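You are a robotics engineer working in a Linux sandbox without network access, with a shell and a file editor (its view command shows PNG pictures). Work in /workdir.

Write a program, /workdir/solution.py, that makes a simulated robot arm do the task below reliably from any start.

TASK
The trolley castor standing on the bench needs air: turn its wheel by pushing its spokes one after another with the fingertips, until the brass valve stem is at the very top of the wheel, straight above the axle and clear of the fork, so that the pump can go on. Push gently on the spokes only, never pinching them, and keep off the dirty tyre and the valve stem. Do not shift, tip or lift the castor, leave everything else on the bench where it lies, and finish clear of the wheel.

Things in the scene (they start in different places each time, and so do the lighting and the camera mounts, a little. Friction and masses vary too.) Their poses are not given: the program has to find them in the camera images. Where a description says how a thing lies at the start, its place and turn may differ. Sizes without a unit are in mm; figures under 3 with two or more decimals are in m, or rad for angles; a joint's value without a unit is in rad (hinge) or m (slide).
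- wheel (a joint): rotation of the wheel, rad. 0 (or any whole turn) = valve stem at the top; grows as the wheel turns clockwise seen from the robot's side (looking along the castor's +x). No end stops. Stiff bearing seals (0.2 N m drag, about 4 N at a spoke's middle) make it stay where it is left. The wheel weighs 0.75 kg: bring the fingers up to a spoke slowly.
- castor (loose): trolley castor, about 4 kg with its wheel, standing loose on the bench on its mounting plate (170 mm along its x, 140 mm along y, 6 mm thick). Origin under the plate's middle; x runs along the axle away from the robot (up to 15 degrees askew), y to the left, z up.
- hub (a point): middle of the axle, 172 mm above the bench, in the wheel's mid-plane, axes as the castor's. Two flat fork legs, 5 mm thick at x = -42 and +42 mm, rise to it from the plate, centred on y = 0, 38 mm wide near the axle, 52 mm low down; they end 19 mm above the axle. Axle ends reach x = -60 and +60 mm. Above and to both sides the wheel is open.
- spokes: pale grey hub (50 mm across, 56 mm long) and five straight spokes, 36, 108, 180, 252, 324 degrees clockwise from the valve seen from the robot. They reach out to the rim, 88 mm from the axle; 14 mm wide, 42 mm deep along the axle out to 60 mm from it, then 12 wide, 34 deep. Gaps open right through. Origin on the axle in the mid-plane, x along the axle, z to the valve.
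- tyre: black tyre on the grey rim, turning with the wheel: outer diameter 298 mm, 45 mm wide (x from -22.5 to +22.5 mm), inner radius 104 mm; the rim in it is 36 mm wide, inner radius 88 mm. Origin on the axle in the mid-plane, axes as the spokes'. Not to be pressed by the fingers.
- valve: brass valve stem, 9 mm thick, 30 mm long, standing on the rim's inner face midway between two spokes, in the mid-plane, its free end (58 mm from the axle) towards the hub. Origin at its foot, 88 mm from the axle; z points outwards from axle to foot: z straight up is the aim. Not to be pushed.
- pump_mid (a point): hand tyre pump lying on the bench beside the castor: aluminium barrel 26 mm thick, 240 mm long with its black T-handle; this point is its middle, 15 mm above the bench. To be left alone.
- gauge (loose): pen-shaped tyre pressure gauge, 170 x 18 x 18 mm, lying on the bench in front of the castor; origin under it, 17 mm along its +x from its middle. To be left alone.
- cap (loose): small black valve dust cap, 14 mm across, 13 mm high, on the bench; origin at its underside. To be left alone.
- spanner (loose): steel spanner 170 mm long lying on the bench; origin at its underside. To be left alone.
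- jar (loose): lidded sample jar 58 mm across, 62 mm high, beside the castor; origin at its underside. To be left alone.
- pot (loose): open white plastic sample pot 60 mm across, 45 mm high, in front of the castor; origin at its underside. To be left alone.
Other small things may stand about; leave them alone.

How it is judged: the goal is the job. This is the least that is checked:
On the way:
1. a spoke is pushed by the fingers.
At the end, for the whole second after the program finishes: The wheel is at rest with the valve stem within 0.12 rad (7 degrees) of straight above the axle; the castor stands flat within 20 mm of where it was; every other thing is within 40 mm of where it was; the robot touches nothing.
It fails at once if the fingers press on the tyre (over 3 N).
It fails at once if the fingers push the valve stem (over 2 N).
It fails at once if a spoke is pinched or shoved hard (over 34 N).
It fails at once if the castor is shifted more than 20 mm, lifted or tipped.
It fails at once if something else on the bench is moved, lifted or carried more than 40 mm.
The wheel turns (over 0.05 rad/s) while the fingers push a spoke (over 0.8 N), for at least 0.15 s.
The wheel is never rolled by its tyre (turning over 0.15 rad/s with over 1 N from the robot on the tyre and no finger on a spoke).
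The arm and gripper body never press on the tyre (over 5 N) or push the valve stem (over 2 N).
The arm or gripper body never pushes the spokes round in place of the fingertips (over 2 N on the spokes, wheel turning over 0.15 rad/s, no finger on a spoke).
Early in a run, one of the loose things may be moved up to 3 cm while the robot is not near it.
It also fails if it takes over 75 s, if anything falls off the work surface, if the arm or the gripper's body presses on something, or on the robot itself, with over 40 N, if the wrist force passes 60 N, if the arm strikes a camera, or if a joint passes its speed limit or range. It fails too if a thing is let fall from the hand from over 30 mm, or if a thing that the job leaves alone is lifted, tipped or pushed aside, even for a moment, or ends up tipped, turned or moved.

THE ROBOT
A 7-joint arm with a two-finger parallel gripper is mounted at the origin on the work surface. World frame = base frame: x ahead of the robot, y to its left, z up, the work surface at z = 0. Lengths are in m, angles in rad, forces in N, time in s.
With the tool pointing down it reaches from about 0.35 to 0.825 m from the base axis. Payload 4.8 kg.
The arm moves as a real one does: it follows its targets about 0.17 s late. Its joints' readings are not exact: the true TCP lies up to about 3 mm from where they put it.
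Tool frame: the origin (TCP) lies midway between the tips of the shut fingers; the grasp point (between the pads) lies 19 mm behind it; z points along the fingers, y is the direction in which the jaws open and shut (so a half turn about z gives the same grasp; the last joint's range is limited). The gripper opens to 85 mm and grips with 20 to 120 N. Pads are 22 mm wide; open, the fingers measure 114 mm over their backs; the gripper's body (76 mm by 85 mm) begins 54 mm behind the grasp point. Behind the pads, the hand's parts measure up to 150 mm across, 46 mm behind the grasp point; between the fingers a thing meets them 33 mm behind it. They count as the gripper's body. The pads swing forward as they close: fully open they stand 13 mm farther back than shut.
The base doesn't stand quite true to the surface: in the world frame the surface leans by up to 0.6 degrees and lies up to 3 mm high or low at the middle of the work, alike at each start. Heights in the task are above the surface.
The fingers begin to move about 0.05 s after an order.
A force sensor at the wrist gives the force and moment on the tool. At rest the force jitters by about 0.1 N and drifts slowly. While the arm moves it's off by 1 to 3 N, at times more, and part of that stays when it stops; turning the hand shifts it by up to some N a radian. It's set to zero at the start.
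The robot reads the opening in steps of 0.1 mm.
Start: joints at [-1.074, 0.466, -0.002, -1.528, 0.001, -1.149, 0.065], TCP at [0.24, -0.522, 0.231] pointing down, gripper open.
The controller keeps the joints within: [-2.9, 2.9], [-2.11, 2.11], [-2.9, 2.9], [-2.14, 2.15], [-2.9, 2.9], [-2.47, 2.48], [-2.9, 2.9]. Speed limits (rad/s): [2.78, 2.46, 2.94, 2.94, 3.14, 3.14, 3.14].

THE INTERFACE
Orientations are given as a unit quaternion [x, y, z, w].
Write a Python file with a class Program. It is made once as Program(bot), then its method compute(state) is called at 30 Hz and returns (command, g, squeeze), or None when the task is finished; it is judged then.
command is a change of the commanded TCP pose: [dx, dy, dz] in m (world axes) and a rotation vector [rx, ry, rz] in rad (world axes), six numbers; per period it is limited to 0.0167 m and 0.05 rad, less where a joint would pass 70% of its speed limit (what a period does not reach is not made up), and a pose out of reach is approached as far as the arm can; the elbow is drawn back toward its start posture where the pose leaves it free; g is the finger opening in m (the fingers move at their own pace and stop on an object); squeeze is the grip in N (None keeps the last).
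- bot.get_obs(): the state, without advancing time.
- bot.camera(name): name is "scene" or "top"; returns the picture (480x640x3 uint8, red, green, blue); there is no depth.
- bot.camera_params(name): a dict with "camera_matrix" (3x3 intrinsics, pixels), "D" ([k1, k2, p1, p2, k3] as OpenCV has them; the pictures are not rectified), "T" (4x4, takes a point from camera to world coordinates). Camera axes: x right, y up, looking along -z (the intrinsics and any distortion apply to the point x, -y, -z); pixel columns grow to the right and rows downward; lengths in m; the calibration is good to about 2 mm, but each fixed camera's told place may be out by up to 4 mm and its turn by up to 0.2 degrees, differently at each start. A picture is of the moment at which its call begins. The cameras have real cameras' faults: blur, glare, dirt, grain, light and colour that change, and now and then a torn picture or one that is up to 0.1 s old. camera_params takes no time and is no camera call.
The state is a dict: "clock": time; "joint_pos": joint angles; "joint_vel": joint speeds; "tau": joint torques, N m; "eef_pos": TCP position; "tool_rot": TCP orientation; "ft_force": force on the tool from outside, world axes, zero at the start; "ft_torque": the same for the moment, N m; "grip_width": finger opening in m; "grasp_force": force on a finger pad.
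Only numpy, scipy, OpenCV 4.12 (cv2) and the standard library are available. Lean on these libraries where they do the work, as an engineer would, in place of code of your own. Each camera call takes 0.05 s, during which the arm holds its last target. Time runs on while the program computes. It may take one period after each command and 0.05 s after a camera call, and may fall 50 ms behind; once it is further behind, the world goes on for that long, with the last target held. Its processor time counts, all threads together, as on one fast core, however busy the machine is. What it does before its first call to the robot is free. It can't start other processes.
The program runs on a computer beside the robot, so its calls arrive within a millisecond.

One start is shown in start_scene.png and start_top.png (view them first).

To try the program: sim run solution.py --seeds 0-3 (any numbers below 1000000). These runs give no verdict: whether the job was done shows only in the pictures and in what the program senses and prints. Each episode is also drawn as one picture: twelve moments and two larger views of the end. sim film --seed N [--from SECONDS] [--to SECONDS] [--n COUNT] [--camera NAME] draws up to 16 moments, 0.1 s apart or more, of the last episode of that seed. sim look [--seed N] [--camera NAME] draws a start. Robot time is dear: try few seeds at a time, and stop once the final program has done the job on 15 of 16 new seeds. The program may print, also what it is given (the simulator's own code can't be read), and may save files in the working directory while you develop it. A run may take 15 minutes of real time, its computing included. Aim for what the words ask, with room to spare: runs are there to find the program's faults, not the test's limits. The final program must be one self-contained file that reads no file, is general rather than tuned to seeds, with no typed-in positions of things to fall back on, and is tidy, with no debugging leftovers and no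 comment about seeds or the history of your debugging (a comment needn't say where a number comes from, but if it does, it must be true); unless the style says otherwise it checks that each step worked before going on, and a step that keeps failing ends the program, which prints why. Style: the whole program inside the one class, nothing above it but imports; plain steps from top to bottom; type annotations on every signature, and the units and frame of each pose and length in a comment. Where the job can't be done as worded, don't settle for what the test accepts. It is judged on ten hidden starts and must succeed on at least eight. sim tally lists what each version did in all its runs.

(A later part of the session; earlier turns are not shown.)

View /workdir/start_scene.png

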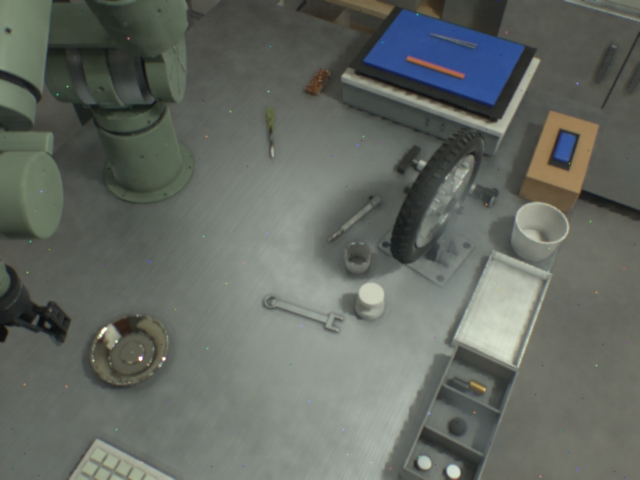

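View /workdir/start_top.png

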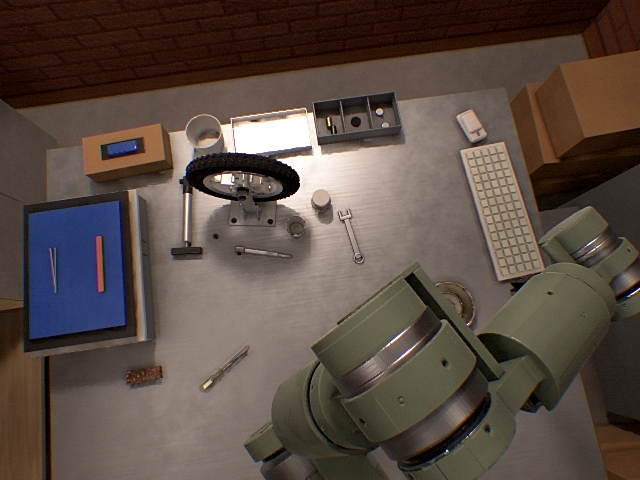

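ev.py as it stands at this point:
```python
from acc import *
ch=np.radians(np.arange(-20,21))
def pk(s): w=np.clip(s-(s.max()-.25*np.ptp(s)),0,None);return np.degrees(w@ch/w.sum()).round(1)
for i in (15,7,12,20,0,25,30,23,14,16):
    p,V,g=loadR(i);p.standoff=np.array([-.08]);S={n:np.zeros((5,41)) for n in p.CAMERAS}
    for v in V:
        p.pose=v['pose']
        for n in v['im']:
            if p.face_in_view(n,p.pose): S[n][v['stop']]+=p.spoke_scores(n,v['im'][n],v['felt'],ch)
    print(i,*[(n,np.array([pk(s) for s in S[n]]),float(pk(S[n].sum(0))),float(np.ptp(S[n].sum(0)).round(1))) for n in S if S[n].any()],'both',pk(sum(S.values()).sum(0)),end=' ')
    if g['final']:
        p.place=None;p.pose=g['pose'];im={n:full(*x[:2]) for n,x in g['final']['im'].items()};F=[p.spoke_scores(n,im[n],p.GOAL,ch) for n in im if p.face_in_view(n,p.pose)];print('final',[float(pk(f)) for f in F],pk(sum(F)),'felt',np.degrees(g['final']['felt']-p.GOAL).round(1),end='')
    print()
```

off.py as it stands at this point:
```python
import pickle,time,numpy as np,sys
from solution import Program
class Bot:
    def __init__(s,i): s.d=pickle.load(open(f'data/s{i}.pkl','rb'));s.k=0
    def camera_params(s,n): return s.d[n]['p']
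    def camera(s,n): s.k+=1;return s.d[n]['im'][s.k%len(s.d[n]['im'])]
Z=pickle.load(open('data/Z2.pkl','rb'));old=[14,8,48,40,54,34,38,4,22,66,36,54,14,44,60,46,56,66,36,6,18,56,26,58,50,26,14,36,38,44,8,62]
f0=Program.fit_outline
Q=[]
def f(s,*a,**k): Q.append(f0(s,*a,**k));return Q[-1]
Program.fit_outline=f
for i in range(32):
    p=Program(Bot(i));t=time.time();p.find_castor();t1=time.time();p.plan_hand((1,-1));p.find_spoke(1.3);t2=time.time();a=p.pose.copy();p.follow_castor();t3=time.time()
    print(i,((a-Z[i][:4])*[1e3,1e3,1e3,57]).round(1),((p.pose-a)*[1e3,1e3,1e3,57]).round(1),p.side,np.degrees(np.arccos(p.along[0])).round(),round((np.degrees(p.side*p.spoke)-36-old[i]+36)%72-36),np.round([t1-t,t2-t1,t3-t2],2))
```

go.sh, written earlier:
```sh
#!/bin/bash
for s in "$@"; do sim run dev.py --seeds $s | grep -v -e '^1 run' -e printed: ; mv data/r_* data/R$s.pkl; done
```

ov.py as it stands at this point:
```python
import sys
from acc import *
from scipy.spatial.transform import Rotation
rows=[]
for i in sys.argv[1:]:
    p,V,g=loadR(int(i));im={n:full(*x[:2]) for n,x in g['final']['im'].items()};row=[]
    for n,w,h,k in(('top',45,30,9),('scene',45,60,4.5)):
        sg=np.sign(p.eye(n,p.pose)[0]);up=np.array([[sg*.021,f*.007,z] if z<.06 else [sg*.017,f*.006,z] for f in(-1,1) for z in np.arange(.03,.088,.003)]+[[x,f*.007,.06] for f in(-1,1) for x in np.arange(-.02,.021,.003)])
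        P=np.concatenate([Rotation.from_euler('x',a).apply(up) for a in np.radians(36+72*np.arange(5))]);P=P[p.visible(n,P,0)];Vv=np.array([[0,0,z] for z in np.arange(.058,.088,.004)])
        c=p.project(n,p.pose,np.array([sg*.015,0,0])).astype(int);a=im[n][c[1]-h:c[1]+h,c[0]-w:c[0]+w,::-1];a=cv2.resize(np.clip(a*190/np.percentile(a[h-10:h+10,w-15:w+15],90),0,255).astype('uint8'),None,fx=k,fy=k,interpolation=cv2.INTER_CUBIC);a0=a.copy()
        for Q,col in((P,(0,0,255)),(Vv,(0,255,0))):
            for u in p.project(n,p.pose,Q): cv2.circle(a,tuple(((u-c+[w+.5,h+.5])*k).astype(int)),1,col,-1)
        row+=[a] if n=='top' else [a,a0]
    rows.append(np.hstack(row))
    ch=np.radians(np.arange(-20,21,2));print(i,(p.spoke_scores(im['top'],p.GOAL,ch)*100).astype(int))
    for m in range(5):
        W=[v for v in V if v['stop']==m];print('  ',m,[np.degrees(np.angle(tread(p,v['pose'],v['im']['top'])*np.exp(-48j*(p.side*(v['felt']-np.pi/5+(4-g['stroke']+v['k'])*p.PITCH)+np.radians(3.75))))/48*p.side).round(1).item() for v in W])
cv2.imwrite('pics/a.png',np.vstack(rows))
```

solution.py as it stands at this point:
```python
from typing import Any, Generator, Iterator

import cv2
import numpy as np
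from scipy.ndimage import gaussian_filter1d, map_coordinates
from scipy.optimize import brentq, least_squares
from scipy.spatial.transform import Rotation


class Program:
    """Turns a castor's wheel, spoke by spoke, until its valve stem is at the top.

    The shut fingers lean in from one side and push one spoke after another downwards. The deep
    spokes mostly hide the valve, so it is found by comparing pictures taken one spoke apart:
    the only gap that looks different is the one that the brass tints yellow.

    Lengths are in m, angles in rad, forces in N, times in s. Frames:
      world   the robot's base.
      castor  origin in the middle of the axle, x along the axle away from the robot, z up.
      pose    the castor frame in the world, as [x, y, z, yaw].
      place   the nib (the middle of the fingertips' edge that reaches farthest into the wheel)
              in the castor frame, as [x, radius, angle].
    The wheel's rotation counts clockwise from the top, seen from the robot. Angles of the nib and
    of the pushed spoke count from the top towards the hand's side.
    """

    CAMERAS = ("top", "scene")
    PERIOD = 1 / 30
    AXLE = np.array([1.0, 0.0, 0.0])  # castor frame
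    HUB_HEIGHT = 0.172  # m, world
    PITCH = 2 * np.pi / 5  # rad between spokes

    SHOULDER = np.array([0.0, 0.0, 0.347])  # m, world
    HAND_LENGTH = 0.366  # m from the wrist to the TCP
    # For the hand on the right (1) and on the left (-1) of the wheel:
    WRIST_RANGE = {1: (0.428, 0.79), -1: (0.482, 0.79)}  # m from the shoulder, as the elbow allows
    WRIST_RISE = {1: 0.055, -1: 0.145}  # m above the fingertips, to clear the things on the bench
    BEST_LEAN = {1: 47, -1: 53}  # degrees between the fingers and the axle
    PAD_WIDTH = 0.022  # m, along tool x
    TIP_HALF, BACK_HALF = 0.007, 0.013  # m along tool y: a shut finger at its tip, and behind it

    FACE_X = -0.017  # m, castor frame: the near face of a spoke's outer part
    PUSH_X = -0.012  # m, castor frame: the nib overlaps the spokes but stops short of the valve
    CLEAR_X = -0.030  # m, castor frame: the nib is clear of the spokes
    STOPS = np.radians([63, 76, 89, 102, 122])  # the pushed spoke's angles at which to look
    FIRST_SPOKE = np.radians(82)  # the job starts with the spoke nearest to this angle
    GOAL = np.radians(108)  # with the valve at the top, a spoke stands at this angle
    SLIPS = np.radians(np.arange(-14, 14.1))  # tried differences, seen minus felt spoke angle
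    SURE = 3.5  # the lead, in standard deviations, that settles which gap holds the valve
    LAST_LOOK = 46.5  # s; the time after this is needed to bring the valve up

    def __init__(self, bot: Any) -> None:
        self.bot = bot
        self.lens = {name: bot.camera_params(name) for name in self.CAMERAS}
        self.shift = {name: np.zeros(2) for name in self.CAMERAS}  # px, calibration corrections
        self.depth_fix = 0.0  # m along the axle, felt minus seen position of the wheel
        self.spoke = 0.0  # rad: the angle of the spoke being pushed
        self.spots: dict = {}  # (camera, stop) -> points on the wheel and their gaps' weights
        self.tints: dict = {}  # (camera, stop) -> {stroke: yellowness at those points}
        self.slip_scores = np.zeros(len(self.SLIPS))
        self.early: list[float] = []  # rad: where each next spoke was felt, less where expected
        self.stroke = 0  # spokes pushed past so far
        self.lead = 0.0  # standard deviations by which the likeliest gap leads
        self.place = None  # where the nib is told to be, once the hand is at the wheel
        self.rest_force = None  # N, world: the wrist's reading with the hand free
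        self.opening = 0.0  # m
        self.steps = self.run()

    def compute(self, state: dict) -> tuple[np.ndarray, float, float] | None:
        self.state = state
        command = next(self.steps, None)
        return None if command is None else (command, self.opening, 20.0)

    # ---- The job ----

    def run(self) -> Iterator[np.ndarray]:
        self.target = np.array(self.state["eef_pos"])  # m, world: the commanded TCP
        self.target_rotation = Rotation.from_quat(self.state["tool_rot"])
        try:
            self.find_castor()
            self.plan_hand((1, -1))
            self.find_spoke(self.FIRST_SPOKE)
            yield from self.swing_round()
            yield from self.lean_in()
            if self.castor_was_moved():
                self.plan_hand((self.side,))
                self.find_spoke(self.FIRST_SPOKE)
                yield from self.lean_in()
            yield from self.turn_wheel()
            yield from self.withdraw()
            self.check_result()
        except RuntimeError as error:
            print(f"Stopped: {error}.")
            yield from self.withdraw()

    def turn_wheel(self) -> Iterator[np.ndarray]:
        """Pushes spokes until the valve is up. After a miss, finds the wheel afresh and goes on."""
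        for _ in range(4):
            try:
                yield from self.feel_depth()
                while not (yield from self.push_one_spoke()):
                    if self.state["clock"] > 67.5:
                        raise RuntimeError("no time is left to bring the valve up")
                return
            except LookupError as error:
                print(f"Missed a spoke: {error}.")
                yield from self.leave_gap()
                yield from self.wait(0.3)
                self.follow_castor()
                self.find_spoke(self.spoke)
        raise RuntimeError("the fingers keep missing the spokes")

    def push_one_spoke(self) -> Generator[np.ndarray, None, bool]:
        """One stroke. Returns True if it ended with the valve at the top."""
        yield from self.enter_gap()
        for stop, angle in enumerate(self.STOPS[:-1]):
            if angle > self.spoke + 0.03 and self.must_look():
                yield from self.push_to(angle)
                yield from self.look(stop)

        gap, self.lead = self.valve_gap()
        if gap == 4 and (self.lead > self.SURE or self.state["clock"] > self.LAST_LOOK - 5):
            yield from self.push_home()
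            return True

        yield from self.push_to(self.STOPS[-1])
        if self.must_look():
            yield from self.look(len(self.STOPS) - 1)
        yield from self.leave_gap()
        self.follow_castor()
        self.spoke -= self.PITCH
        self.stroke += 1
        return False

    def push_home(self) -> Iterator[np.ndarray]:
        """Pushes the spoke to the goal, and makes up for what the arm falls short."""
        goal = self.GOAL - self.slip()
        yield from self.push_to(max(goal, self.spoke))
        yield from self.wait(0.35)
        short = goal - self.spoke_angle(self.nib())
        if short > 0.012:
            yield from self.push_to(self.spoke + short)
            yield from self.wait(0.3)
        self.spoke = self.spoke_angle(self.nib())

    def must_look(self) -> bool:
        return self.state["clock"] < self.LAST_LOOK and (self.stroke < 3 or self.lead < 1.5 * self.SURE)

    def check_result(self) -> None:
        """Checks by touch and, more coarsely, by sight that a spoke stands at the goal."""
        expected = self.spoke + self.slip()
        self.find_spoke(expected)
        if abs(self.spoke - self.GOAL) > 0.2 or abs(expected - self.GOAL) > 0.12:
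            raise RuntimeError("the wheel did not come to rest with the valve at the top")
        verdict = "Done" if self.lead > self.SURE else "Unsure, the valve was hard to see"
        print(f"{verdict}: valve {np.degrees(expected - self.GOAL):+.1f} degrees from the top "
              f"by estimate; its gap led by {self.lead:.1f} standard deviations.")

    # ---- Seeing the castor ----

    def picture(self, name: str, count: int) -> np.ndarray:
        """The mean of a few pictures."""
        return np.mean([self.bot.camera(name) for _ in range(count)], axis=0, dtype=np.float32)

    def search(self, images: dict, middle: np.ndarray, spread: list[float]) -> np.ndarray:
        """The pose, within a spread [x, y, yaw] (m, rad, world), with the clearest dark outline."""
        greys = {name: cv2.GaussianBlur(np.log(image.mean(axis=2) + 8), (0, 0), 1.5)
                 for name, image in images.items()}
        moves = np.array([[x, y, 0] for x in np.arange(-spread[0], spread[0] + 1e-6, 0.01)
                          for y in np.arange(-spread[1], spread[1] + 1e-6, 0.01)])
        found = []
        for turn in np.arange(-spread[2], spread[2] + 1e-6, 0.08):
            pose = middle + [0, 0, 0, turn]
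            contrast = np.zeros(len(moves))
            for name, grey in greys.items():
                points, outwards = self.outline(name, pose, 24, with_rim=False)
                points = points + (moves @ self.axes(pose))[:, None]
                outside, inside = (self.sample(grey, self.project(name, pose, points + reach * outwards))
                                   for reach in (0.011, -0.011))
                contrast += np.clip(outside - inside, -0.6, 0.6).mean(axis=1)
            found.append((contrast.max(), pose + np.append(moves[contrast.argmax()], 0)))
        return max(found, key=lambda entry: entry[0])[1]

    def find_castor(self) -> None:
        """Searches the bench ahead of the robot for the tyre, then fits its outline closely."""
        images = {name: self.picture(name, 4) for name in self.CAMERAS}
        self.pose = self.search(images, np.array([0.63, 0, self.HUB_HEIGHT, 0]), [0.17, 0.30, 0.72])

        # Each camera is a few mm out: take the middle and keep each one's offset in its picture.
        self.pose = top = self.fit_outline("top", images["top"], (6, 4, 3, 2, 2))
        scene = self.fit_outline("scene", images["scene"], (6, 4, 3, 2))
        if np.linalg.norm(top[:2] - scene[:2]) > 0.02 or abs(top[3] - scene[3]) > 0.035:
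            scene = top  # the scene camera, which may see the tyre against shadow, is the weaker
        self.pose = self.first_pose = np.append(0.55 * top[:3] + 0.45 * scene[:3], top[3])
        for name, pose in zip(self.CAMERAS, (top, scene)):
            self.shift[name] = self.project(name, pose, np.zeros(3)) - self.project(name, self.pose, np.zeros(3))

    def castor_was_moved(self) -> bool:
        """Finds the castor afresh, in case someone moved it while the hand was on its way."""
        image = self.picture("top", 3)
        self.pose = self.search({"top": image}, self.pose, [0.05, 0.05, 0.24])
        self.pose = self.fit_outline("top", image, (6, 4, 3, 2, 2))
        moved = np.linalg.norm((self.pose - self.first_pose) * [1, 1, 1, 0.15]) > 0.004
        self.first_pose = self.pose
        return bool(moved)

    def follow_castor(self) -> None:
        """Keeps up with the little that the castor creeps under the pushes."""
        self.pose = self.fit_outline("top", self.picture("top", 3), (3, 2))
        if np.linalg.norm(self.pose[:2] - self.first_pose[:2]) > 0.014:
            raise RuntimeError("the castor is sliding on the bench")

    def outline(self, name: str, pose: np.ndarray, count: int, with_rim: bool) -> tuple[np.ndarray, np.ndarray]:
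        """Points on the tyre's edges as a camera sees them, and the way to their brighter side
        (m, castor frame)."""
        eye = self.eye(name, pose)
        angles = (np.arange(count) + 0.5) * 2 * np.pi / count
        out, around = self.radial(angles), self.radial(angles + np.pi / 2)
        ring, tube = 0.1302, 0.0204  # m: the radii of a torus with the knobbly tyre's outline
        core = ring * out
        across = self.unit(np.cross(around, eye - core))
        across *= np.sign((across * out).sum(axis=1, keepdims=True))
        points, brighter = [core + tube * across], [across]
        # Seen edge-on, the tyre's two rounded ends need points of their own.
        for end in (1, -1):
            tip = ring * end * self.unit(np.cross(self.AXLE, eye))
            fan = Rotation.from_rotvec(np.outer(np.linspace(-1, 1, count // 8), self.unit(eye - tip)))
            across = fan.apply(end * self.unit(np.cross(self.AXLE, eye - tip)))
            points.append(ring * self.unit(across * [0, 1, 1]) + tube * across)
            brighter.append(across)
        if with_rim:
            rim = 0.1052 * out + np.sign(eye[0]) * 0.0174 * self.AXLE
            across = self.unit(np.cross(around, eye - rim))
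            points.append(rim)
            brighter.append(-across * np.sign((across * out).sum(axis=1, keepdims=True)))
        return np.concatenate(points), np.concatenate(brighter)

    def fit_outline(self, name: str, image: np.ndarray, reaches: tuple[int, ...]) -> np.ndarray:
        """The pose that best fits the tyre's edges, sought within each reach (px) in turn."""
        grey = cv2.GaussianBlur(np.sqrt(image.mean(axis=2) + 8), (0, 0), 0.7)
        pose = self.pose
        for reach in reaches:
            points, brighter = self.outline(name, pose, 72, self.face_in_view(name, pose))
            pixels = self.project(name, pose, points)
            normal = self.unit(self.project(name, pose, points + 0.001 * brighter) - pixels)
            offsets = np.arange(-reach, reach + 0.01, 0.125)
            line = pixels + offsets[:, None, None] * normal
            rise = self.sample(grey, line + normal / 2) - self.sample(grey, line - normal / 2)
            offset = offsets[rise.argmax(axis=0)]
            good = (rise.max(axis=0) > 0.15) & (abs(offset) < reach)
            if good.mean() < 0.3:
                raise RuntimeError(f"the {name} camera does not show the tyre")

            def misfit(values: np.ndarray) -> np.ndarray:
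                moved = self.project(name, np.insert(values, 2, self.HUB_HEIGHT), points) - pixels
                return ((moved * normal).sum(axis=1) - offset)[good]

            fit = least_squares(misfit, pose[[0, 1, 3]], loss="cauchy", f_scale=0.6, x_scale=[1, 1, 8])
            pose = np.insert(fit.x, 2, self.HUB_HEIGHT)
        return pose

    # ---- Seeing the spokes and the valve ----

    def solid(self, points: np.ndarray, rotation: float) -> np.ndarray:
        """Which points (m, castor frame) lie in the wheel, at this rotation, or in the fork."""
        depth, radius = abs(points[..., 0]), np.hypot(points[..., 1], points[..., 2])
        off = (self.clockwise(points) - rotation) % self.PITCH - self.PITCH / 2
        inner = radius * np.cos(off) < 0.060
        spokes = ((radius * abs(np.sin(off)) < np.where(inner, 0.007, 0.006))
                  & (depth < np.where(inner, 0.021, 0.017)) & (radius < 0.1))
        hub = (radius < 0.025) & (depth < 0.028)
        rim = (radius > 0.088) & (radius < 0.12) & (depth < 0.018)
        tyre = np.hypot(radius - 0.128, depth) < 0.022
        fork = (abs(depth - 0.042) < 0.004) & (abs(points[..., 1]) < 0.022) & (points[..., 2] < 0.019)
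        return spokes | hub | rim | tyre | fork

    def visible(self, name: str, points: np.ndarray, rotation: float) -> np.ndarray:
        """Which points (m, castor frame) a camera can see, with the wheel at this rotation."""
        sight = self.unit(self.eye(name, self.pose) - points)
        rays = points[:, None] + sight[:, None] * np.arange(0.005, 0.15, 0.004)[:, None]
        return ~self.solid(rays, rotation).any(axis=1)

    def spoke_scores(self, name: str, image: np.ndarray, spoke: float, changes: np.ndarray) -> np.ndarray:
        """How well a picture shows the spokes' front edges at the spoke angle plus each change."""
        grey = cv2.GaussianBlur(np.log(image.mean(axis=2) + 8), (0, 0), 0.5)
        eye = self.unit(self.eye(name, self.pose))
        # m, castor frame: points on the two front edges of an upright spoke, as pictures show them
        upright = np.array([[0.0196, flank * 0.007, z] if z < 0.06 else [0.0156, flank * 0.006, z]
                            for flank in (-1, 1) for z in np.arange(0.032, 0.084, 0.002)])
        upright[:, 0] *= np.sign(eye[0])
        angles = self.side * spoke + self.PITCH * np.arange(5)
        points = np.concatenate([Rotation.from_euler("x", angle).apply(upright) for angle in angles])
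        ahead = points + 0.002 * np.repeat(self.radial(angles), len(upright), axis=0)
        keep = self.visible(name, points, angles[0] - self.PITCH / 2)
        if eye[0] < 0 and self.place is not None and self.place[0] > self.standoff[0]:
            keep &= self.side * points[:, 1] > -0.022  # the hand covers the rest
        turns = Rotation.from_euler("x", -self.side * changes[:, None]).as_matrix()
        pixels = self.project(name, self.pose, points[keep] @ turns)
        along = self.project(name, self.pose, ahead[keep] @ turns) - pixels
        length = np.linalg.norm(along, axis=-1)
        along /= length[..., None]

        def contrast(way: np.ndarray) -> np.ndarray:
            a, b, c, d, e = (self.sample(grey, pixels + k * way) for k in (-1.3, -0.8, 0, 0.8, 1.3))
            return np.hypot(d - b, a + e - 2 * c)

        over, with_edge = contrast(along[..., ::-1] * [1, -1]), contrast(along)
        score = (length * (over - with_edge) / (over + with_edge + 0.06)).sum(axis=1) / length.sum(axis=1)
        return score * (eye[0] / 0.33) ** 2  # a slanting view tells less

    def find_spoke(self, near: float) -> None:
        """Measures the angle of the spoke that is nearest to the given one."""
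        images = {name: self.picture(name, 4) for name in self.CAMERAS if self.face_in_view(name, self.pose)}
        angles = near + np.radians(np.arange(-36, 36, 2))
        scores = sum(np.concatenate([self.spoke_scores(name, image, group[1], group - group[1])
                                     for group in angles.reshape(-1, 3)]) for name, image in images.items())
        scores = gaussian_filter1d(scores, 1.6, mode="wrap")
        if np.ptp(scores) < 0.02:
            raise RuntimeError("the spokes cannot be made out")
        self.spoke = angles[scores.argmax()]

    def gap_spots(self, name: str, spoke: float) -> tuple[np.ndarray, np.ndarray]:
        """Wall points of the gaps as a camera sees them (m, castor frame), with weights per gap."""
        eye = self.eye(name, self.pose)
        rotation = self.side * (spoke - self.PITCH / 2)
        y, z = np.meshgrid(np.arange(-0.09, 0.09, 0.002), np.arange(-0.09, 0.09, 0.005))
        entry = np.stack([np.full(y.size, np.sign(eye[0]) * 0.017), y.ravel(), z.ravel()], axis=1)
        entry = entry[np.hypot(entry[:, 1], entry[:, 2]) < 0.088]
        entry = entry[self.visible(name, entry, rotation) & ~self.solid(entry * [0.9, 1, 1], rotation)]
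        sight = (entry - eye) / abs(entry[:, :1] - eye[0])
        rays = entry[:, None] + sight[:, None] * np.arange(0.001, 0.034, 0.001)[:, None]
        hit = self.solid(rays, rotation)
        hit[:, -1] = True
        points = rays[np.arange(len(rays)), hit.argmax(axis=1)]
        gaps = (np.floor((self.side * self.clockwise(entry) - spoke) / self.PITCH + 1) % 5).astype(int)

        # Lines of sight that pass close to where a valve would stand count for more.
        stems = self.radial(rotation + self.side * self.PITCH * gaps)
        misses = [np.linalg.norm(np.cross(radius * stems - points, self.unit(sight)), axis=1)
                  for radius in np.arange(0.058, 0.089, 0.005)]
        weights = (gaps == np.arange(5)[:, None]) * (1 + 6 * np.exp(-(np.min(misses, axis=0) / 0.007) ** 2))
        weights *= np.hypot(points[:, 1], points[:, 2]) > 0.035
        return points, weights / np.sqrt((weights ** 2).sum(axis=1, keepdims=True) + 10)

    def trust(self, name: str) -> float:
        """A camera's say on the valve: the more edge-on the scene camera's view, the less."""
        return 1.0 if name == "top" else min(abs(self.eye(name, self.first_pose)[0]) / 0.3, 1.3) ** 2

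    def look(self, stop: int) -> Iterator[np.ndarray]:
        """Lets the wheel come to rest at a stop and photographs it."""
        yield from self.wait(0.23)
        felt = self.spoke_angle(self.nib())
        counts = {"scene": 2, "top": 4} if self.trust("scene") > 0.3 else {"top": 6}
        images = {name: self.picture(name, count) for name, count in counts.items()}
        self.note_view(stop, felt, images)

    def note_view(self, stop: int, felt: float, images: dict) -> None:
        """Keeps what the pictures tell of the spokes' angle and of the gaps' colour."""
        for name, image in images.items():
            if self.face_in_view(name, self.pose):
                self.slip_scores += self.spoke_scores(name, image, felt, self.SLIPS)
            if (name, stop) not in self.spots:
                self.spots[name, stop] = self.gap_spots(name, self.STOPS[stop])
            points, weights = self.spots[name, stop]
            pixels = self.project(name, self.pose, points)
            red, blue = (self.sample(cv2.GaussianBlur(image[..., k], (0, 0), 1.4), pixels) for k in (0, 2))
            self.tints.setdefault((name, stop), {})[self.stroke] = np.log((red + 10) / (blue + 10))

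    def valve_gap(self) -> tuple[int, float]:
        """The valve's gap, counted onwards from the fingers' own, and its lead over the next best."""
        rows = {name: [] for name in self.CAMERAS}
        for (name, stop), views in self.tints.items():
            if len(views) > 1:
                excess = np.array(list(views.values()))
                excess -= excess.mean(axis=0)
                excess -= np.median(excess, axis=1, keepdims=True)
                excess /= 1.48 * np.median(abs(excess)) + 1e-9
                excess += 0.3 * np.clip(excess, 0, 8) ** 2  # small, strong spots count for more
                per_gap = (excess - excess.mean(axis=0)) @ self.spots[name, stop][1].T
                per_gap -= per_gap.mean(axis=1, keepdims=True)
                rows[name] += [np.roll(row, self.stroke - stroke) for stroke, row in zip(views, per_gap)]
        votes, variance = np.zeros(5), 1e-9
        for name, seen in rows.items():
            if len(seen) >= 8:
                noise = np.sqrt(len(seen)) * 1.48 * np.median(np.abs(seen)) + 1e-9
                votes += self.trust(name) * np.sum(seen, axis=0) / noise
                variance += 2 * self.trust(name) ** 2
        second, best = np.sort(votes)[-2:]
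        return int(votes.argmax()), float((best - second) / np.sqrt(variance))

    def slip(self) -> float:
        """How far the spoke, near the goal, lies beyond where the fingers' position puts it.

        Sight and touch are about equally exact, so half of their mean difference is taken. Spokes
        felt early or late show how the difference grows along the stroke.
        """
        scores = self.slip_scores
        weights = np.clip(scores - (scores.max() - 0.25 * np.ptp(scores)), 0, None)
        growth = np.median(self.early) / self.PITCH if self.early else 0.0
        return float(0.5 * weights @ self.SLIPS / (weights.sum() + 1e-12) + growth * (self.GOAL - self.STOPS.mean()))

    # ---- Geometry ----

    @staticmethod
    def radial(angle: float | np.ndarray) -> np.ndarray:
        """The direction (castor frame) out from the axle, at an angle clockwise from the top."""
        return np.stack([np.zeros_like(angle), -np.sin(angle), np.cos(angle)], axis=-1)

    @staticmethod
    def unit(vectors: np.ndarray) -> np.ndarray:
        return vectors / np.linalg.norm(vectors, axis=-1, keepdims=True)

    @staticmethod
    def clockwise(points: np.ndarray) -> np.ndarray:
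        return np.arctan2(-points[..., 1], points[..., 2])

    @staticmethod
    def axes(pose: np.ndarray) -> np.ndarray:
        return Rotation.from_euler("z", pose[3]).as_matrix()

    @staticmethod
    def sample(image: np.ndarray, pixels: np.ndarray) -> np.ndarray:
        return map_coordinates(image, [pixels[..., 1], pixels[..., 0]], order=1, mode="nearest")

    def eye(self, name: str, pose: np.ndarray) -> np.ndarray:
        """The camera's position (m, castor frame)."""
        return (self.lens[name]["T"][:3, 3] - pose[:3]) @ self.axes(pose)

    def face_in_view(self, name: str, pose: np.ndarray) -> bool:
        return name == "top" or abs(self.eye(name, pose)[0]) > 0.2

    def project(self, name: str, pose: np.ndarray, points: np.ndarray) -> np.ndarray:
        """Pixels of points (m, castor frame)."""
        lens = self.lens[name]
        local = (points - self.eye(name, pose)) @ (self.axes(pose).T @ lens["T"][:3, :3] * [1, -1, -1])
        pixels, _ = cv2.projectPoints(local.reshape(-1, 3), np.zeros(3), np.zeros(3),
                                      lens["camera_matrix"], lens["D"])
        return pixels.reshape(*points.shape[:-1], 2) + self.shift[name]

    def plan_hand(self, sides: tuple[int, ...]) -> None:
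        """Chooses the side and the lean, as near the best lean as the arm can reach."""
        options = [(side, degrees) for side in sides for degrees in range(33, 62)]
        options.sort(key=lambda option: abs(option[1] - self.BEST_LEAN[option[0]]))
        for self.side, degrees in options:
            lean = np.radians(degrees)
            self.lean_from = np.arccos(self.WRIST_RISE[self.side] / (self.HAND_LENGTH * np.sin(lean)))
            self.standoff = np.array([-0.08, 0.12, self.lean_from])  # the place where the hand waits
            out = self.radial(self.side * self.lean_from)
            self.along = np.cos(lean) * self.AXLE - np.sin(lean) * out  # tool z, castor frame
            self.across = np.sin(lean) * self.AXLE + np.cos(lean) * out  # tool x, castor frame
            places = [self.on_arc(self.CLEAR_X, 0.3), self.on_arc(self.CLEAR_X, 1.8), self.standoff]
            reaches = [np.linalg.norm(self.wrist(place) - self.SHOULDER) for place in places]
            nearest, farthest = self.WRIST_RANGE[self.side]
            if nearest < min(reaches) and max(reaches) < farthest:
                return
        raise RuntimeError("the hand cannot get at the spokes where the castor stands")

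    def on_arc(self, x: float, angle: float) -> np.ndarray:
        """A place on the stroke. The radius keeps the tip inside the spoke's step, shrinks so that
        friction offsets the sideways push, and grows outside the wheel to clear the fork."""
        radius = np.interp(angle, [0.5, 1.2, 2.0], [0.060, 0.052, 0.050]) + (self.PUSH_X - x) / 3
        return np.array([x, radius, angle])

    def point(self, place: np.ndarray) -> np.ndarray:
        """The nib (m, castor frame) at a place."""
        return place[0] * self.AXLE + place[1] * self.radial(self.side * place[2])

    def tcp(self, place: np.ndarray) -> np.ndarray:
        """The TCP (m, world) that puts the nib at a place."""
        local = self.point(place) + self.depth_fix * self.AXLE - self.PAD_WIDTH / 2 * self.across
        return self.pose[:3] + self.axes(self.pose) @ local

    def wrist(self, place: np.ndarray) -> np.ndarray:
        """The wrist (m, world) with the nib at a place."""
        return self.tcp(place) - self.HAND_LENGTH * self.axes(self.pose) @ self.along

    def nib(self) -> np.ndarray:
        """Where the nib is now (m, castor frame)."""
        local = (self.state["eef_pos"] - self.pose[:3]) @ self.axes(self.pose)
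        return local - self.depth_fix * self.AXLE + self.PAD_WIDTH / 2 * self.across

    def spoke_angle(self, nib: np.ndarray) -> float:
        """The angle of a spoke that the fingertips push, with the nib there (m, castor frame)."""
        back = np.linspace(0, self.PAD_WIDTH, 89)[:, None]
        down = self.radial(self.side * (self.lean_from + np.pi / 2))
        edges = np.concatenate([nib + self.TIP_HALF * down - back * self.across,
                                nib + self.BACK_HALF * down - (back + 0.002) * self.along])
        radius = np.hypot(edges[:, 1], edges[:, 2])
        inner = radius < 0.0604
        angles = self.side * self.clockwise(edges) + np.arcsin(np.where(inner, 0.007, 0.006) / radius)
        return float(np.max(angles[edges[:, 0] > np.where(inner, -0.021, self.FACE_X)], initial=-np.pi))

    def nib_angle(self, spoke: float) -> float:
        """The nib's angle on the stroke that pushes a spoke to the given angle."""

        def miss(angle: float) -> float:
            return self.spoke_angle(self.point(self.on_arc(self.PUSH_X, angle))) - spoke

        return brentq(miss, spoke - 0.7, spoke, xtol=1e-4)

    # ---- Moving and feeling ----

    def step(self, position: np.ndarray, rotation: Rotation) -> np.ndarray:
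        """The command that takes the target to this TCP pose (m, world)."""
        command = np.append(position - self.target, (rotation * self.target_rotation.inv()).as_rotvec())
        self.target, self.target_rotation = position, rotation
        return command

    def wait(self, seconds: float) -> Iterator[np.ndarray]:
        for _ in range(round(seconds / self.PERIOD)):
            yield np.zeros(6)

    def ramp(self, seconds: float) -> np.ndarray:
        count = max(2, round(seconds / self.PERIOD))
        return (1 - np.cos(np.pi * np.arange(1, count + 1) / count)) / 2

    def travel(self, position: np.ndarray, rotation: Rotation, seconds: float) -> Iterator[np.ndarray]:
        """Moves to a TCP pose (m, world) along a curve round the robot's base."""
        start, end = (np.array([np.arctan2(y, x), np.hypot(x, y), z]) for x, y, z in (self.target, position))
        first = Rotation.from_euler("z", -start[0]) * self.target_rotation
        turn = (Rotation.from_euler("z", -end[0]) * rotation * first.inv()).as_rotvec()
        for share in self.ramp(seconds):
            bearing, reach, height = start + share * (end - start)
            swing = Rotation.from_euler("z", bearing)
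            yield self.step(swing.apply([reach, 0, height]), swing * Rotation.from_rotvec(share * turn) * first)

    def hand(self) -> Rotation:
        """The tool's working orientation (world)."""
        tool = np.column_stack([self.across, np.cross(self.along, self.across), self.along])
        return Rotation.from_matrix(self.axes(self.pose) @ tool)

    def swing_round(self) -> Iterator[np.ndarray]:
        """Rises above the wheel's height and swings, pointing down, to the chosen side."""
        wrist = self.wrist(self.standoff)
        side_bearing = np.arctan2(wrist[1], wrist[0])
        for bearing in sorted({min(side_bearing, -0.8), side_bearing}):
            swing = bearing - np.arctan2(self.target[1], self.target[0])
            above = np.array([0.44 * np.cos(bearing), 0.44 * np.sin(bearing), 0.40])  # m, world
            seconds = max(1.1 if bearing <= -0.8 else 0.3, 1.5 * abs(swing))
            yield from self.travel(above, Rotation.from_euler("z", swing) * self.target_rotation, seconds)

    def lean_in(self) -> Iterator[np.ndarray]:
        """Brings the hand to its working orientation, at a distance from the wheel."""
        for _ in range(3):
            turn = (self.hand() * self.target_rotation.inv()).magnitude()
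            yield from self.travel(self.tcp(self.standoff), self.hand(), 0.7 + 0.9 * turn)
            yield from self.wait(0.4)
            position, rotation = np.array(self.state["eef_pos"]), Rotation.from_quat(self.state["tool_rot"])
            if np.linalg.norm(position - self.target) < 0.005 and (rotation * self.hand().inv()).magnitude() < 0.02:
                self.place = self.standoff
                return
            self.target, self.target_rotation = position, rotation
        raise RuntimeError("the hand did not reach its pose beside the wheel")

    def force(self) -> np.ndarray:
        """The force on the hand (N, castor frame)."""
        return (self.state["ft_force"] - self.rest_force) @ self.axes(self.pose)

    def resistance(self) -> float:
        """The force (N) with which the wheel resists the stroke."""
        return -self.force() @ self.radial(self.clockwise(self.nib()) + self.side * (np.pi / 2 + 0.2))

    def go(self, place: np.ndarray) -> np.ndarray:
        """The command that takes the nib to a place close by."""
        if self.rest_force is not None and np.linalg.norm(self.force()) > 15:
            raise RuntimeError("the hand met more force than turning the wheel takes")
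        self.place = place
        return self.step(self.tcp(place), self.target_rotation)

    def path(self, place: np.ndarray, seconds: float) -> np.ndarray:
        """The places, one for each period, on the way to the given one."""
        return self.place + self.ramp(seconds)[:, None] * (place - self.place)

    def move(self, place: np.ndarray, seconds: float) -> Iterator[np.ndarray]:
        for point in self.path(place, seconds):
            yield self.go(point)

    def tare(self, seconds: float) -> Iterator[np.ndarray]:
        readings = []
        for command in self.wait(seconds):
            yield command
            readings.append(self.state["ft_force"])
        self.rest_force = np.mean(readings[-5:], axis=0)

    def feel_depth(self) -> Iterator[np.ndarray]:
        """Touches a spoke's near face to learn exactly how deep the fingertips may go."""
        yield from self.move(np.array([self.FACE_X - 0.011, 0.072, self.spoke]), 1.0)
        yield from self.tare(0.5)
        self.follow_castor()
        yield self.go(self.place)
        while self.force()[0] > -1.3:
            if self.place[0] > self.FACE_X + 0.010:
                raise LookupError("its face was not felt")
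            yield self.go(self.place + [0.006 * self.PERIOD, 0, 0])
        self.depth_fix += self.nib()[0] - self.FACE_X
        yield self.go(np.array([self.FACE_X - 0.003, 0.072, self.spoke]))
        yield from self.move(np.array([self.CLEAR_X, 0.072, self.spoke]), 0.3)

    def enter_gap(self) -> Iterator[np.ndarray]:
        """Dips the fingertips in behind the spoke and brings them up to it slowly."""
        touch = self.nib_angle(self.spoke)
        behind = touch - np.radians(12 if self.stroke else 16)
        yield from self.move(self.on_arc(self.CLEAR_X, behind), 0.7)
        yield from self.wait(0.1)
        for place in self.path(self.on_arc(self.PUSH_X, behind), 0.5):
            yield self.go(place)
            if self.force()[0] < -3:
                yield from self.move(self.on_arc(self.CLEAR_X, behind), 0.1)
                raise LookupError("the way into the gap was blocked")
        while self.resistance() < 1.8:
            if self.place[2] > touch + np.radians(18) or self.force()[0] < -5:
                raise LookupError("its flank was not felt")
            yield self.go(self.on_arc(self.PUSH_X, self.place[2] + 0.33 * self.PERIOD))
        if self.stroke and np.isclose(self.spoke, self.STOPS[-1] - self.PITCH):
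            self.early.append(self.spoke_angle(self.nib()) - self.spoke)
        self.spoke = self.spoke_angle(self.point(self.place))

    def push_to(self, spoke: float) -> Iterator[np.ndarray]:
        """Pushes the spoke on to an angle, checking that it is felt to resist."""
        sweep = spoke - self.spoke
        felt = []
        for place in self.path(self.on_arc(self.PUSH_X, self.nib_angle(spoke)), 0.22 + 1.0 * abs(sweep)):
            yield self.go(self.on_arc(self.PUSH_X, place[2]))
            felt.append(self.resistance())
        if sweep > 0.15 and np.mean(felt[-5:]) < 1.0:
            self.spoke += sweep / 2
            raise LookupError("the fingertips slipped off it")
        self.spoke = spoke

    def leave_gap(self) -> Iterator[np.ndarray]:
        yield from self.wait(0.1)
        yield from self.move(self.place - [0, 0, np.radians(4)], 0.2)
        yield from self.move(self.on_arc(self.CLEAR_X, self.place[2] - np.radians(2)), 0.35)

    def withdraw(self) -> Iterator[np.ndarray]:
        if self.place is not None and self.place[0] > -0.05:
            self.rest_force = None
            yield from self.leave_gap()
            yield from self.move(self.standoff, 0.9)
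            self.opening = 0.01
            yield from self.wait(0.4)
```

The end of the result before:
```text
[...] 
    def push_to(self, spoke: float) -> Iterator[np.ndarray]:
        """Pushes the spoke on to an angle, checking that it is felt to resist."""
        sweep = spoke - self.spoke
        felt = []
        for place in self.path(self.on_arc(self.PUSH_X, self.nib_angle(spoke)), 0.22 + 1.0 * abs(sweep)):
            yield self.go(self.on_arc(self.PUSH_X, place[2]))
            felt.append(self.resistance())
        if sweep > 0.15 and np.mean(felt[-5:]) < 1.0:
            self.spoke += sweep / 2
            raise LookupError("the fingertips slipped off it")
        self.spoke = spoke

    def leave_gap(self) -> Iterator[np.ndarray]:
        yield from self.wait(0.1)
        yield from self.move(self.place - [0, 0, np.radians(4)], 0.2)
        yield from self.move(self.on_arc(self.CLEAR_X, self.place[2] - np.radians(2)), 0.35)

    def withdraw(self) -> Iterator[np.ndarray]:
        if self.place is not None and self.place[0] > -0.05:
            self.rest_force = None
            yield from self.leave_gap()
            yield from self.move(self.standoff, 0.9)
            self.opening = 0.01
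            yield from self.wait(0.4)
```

```bash
cd /workdir; python3 - <<'E'
s=open('/workdir/solution.py').read()
def rep(a,b):
    global s
    assert a in s,a
    s=s.replace(a,b)
rep("raise LookupError","raise self.Missed");rep("except LookupError","except self.Missed")
rep("    def __init__(",'''    class Missed(Exception):
        """The fingers did not meet a spoke where one was expected."""

    def __init__(''')
rep('''                self.follow_castor()
                self.find_spoke(self.spoke)
''','''                self.follow_castor()
                self.find_spoke(self.spoke)
                self.depth_fix = 0.0
''')
rep("        found = []\n","        poses, scores = [], []\n")
rep('''            found.append((contrast.max(), pose + np.append(moves[contrast.argmax()], 0)))
        return max(found, key=lambda entry: entry[0])[1]''','''            poses.append(pose + np.append(moves[contrast.argmax()], 0))
            scores.append(contrast.max())
        return poses[np.argmax(scores)]''')
rep('''        options = [(side, degrees) for side in sides for degrees in range(33, 62)]
        options.sort(key=lambda option: abs(option[1] - self.BEST_LEAN[option[0]]))
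        for self.side, degrees in options:
            lean = np.radians(degrees)
''','''        options = [(abs(degrees - self.BEST_LEAN[side]), preference, side, np.radians(degrees))
                   for preference, side in enumerate(sides) for degrees in range(33, 62)]
        for _, _, self.side, lean in sorted(options):
''')
rep("FIRST_SPOKE = np.radians(82)","FIRST_SPOKE = np.radians(80)")
rep("        if gap == 4 and (","        if gap == self.TOP_GAP and (")
rep("    SLIPS = ","    TOP_GAP = 4  # the gap then at the top, counted onwards from the fingers' own\n    SLIPS = ")
rep("        if with_rim:\n","        if with_rim:  # the pale rim's border with the tyre\n")
open('/workdir/solution.py','w').write(s)
E
python3 mkdev.py False; cp dev.py inj.py; cat >> inj.py <<'E'

Dev=Program
class Program(Dev):
    def swing_round(self):
        self.pose=self.first_pose=self.pose+[-.02,.02,0,.05]
        yield from super().swing_round()
    def castor_was_moved(self):
        m=super().castor_was_moved(); print('moved',m,self.pose); return m
    def feel_depth(self):
        first=not hasattr(self,'once'); self.once=1
        yield from super().feel_depth()
        if first: self.depth_fix-=.011; print('injected depth error')
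E
sim run inj.py --seeds 9; mv data/r_* data/R9.pkl; ./go.sh 16 25; python3 ov.py 9 16 25 >/dev/null 2>&1
```

```text
seed 9: ran (42.17 s, 1.53 s of it while the program computed)
  peaks (forces smoothed over 0.04 s; joint_speed as a share of its limit): {'wrist_N': 8.4, 'joint_speed': 0.33}
  printed:
    moved True [ 0.64873676 -0.02205495  0.172       0.15227507]
    injected depth error
    Missed a spoke: its flank was not felt.
    Done: valve -0.1 degrees from the top by estimate; its gap led by 4.2 standard deviations.
    seen final -2.1
    pose [ 0.649 -0.022  0.172  0.152] side 1 lean 47.0 depthfix -0.2 moved [0.2 0.  0.  0.1] slip 0.0 contacts [-2.3, 4.5, 2.0]
    [(0, 0, 0.0), (1, 0, 0.0), (2, 4, 4.2)]
seed 9 drawn, picture: /workdir/pics/film_54_9.png
1 run
seed 16: ran (34.58 s, 1.74 s of it while the program computed)
  peaks (forces smoothed over 0.04 s; joint_speed as a share of its limit): {'wrist_N': 9.83, 'joint_speed': 0.38}
    Done: valve -0.9 degrees from the top by estimate; its gap led by 4.3 standard deviations.
    seen final -2.9
    pose [0.547 0.05  0.172 0.163] side 1 lean 50.0 depthfix 1.8 moved [0.1 0.1 0.  0.1] slip -2.9 contacts [3.1, -0.4, -1.4]
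    [(0, 0, 0.0), (1, 0, 0.0), (2, 4, 4.3)]
seed 16 drawn, picture: /workdir/pics/film_55_16.png
seed 25: ran (43.28 s, 1.53 s of it while the program computed)
  peaks (forces smoothed over 0.04 s; joint_speed as a share of its limit): {'wrist_N': 6.66, 'joint_speed': 0.35}
    Done: valve -0.4 degrees from the top by estimate; its gap led by 6.2 standard deviations.
    seen final -2.4
    pose [ 0.54  -0.054  0.172  0.142] side 1 lean 47.0 depthfix 3.4 moved [0.2 0.  0.  0.1] slip -3.6 contacts [-0.2, -2.0, -2.1, -2.4]
    [(0, 0, 0.0), (1, 0, 0.0), (2, 3, 4.1), (3, 4, 6.2)]
seed 25 drawn, picture: /workdir/pics/film_56_25.png
```

```bash
cd /workdir; sed -i 's/for i in (15.*/import sys\nfor i in map(int,sys.argv[1:]):/' ev.py; python3 ev.py 9 16 25; sed -i "s/p.spoke_scores(im\['top'\]/p.spoke_scores('top',im['top']/; s/p,V,g=loadR(int(i));im=/p,V,g=loadR(int(i));p.place=None;im=/" ov.py; python3 ov.py 9 16 25
```

View /workdir/pics/a.png

```text
9 ('top', array([-3.8, -2.4, -2.9,  0.8,  4.5]), -1.4, 2.3) both -1.4 final [-2.4] -2.4 felt -0.2
16 ('top', array([ -2.9,  -2.7,  -7.5,  -4.7, -15.3]), -5.6, 2.9) both -5.6 final [-5.5] -5.5 felt 2.1
25 ('top', array([  3.2,  -5.1,  -6. , -15.2,   7. ]), -6.2, 3.1) both -6.2 final [-2.2] -2.2 felt 3.2
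9 [13 14 14 16 17 20 26 30 32 31 31 29 27 24 22 21 19 18 17 14 14]
   0 [3.3, 2.8]
   1 [-2.2, -3.0]
   2 [-1.3, -2.2]
   3 [-1.0, -1.3]
   4 [0.1, 0.1]
16 [14 15 18 21 21 21 21 21 23 23 24 20 14 10  8  5  3  2  2  2  3]
   0 [1.3, 0.3]
   1 [2.1, 1.6]
   2 [0.8, 1.1]
   3 [1.2, 0.5, -0.8]
   4 [1.3, 0.1]
25 [ 5 10 13 15 17 18 20 23 24 24 23 22 21 19 16 16 17 15 15 13 10]
   0 [2.3, 2.3, 2.4]
   1 [2.6, 2.1, 3.2, 2.6]
   2 [2.0, 1.7, 2.1, 2.0]
   3 [2.4, 2.0, 2.3, 2.0]
   4 [1.1, 0.9, 1.2]
```

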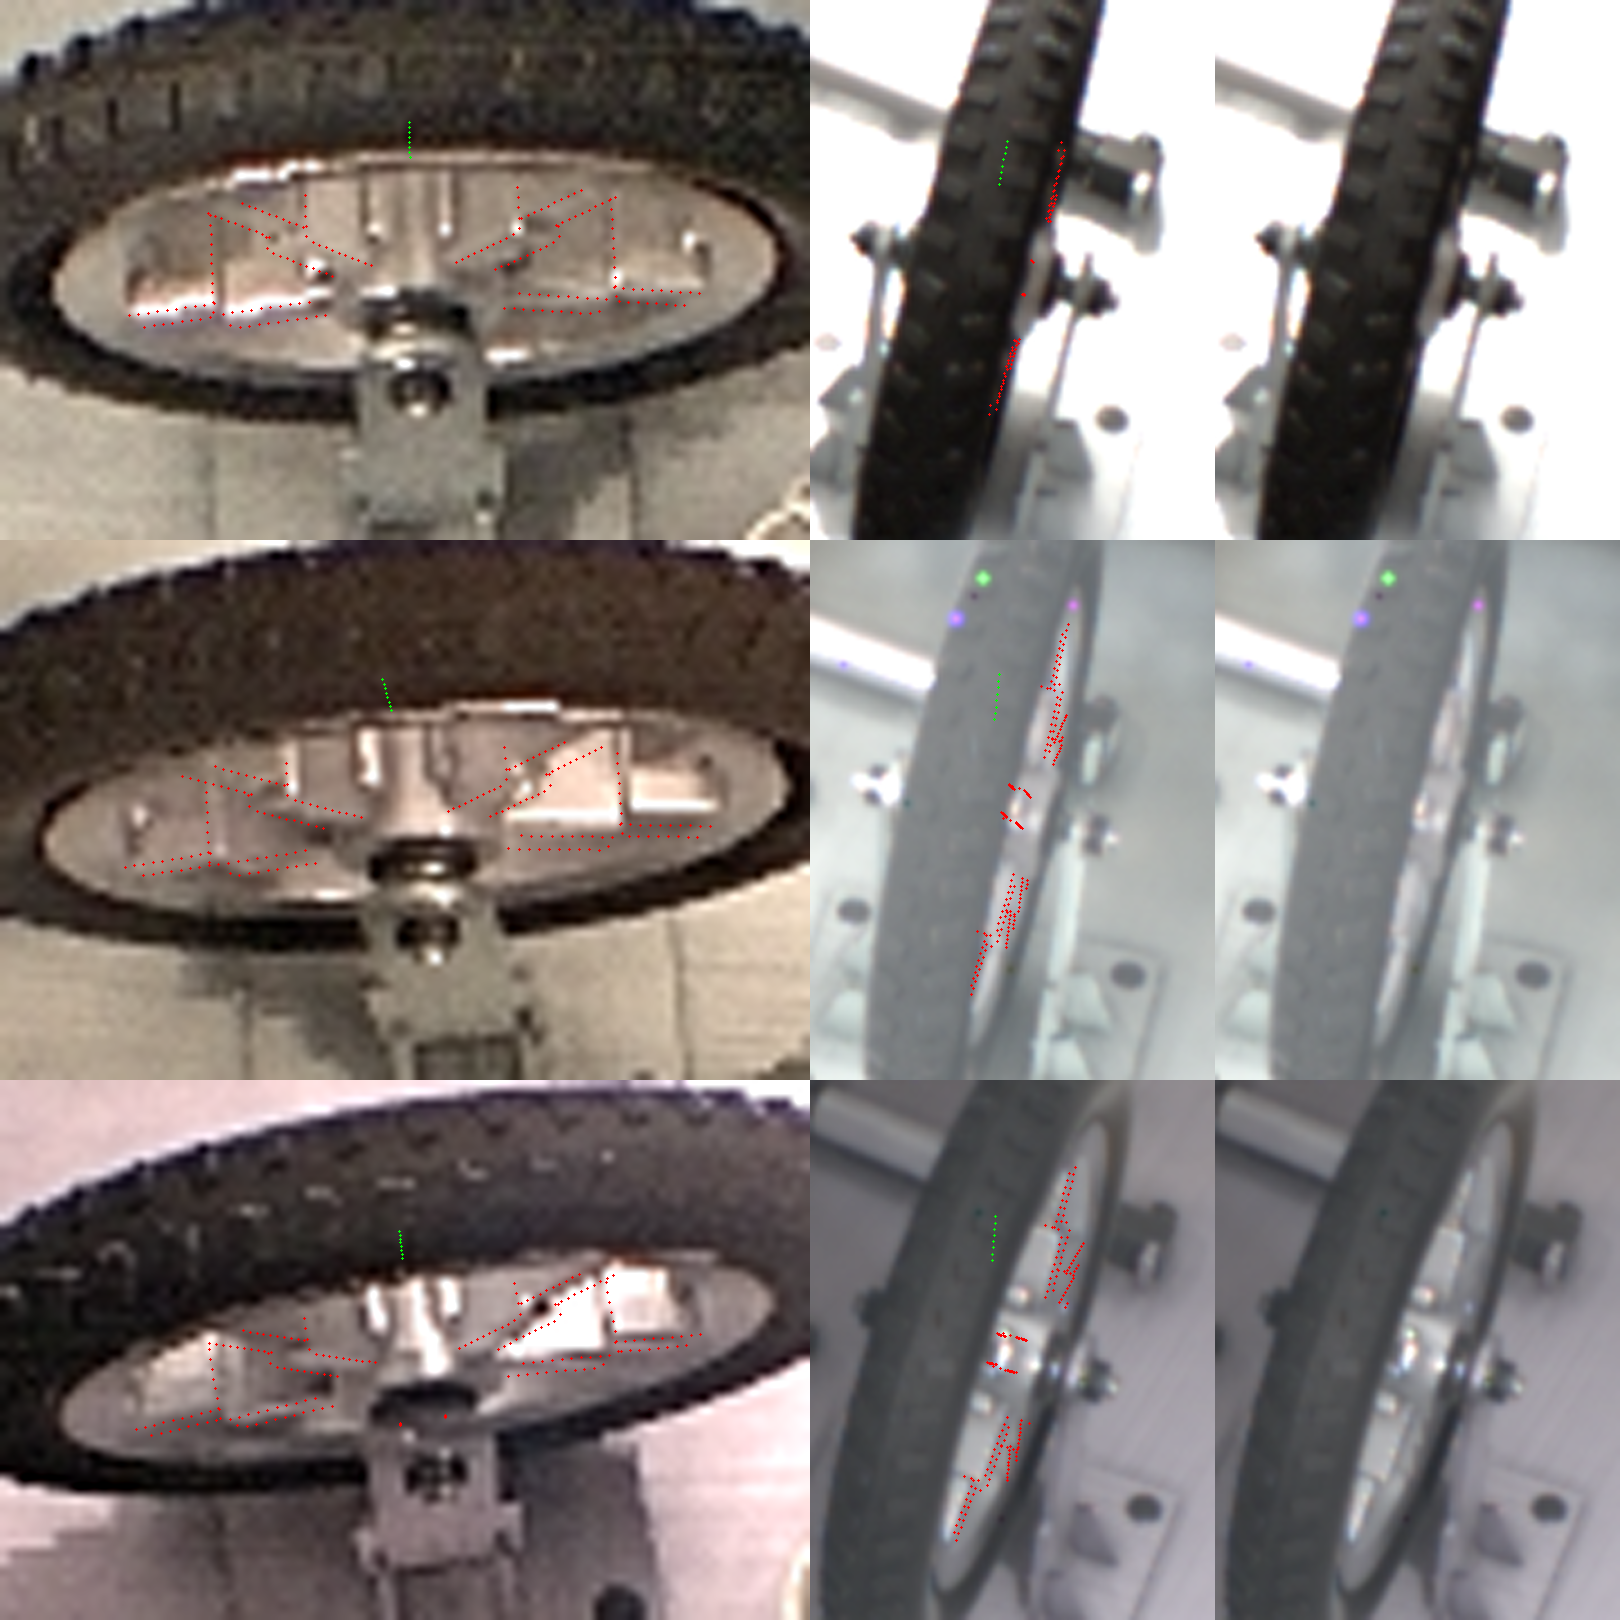

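```bash
cd /workdir; python3 - <<'E'
s=open('/workdir/solution.py').read()
def rep(a,b):
    global s
    assert a in s,a
    s=s.replace(a,b)
rep("upright spoke, as pictures show them","upright spoke")
rep("[0.0196, flank * 0.007, z] if z < 0.06 else [0.0156, flank","[0.021, flank * 0.007, z] if z < 0.06 else [0.017, flank")
rep('''        ahead = points + 0.002 * np.repeat(self.radial(angles), len(upright), axis=0)
        keep = self.visible(name, points, angles[0] - self.PITCH / 2)
''','''        keep = self.visible(name, points, angles[0] - self.PITCH / 2)
        points[:, 0] -= np.sign(eye[0]) * 0.0014  # pictures show the edges this much shallower
        ahead = points + 0.002 * np.repeat(self.radial(angles), len(upright), axis=0)
''')
open('/workdir/solution.py','w').write(s)
E
python3 ev.py 9 16 25 15 7 12 20 0;  python3 off.py | cut -d']' -f3-  | awk '{printf "%s ",$3}'
```

```text
9 ('top', array([-3.7, -2.2, -2.6,  0.8,  4.8]), -1.3, 2.3) both -1.3 final [-2.4] -2.4 felt -0.2
16 ('top', array([ 1.8,  2.2, -1.5, -0.7, -1.7]), -0.4, 2.3) both -0.4 final [-5.4] -5.4 felt 2.1
25 ('top', array([ 1.7,  2.5, -2.9, -2.6,  4.1]), 0.9, 2.2) both 0.9 final [-0.1] -0.1 felt 3.2
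15 ('top', array([-6. , -3.1, -0.7,  2. , 11. ]), 0.8, 0.5) ('scene', array([-1. , -1.8,  0.2, -1.1, -2.3]), -1.2, 6.5) both -1.2 final [-4.4, -2.9] -3.0 felt 0.5
7 ('top', array([ 2.4,  1.6, -1.4,  0.7,  5.1]), 1.2, 1.5) ('scene', array([-0.1, -1.7, -2.7, -1.8, -0.8]), -1.4, 3.4) both -0.6 final [0.2, -2.9] -2.3 felt -2.5
12 ('top', array([ 1.1, -1.6,  0.4, -0.9,  2.5]), 0.4, 1.5) ('scene', array([-2.3, -1.3,  0.9, -1.6, -0.3]), -0.7, 1.7) both -0.2 final [-1.1, -4.4] -3.2 felt -1.5
20 ('top', array([ 5. ,  2.1, -0.6, -1.9,  2. ]), 1.1, 2.1) ('scene', array([-3. , -1.1,  1.9, -0.1, -1.6]), -1.0, 4.7) both -0.4 final [-3.3, -2.1] -2.6 felt -3.4
0 ('top', array([-1.6, -3.3, -5.1, -3.7, -1.8]), -3.0, 4.1) both -3.0 final [-5.9] -5.9 felt -0.6
2 -2 -2 0 0 4 2 0 2 4 0 0 -4 -4 -2 2 -2 -2 4 -2 2 -2 4 2 -4 4 0 0 0 4 -4 0
```

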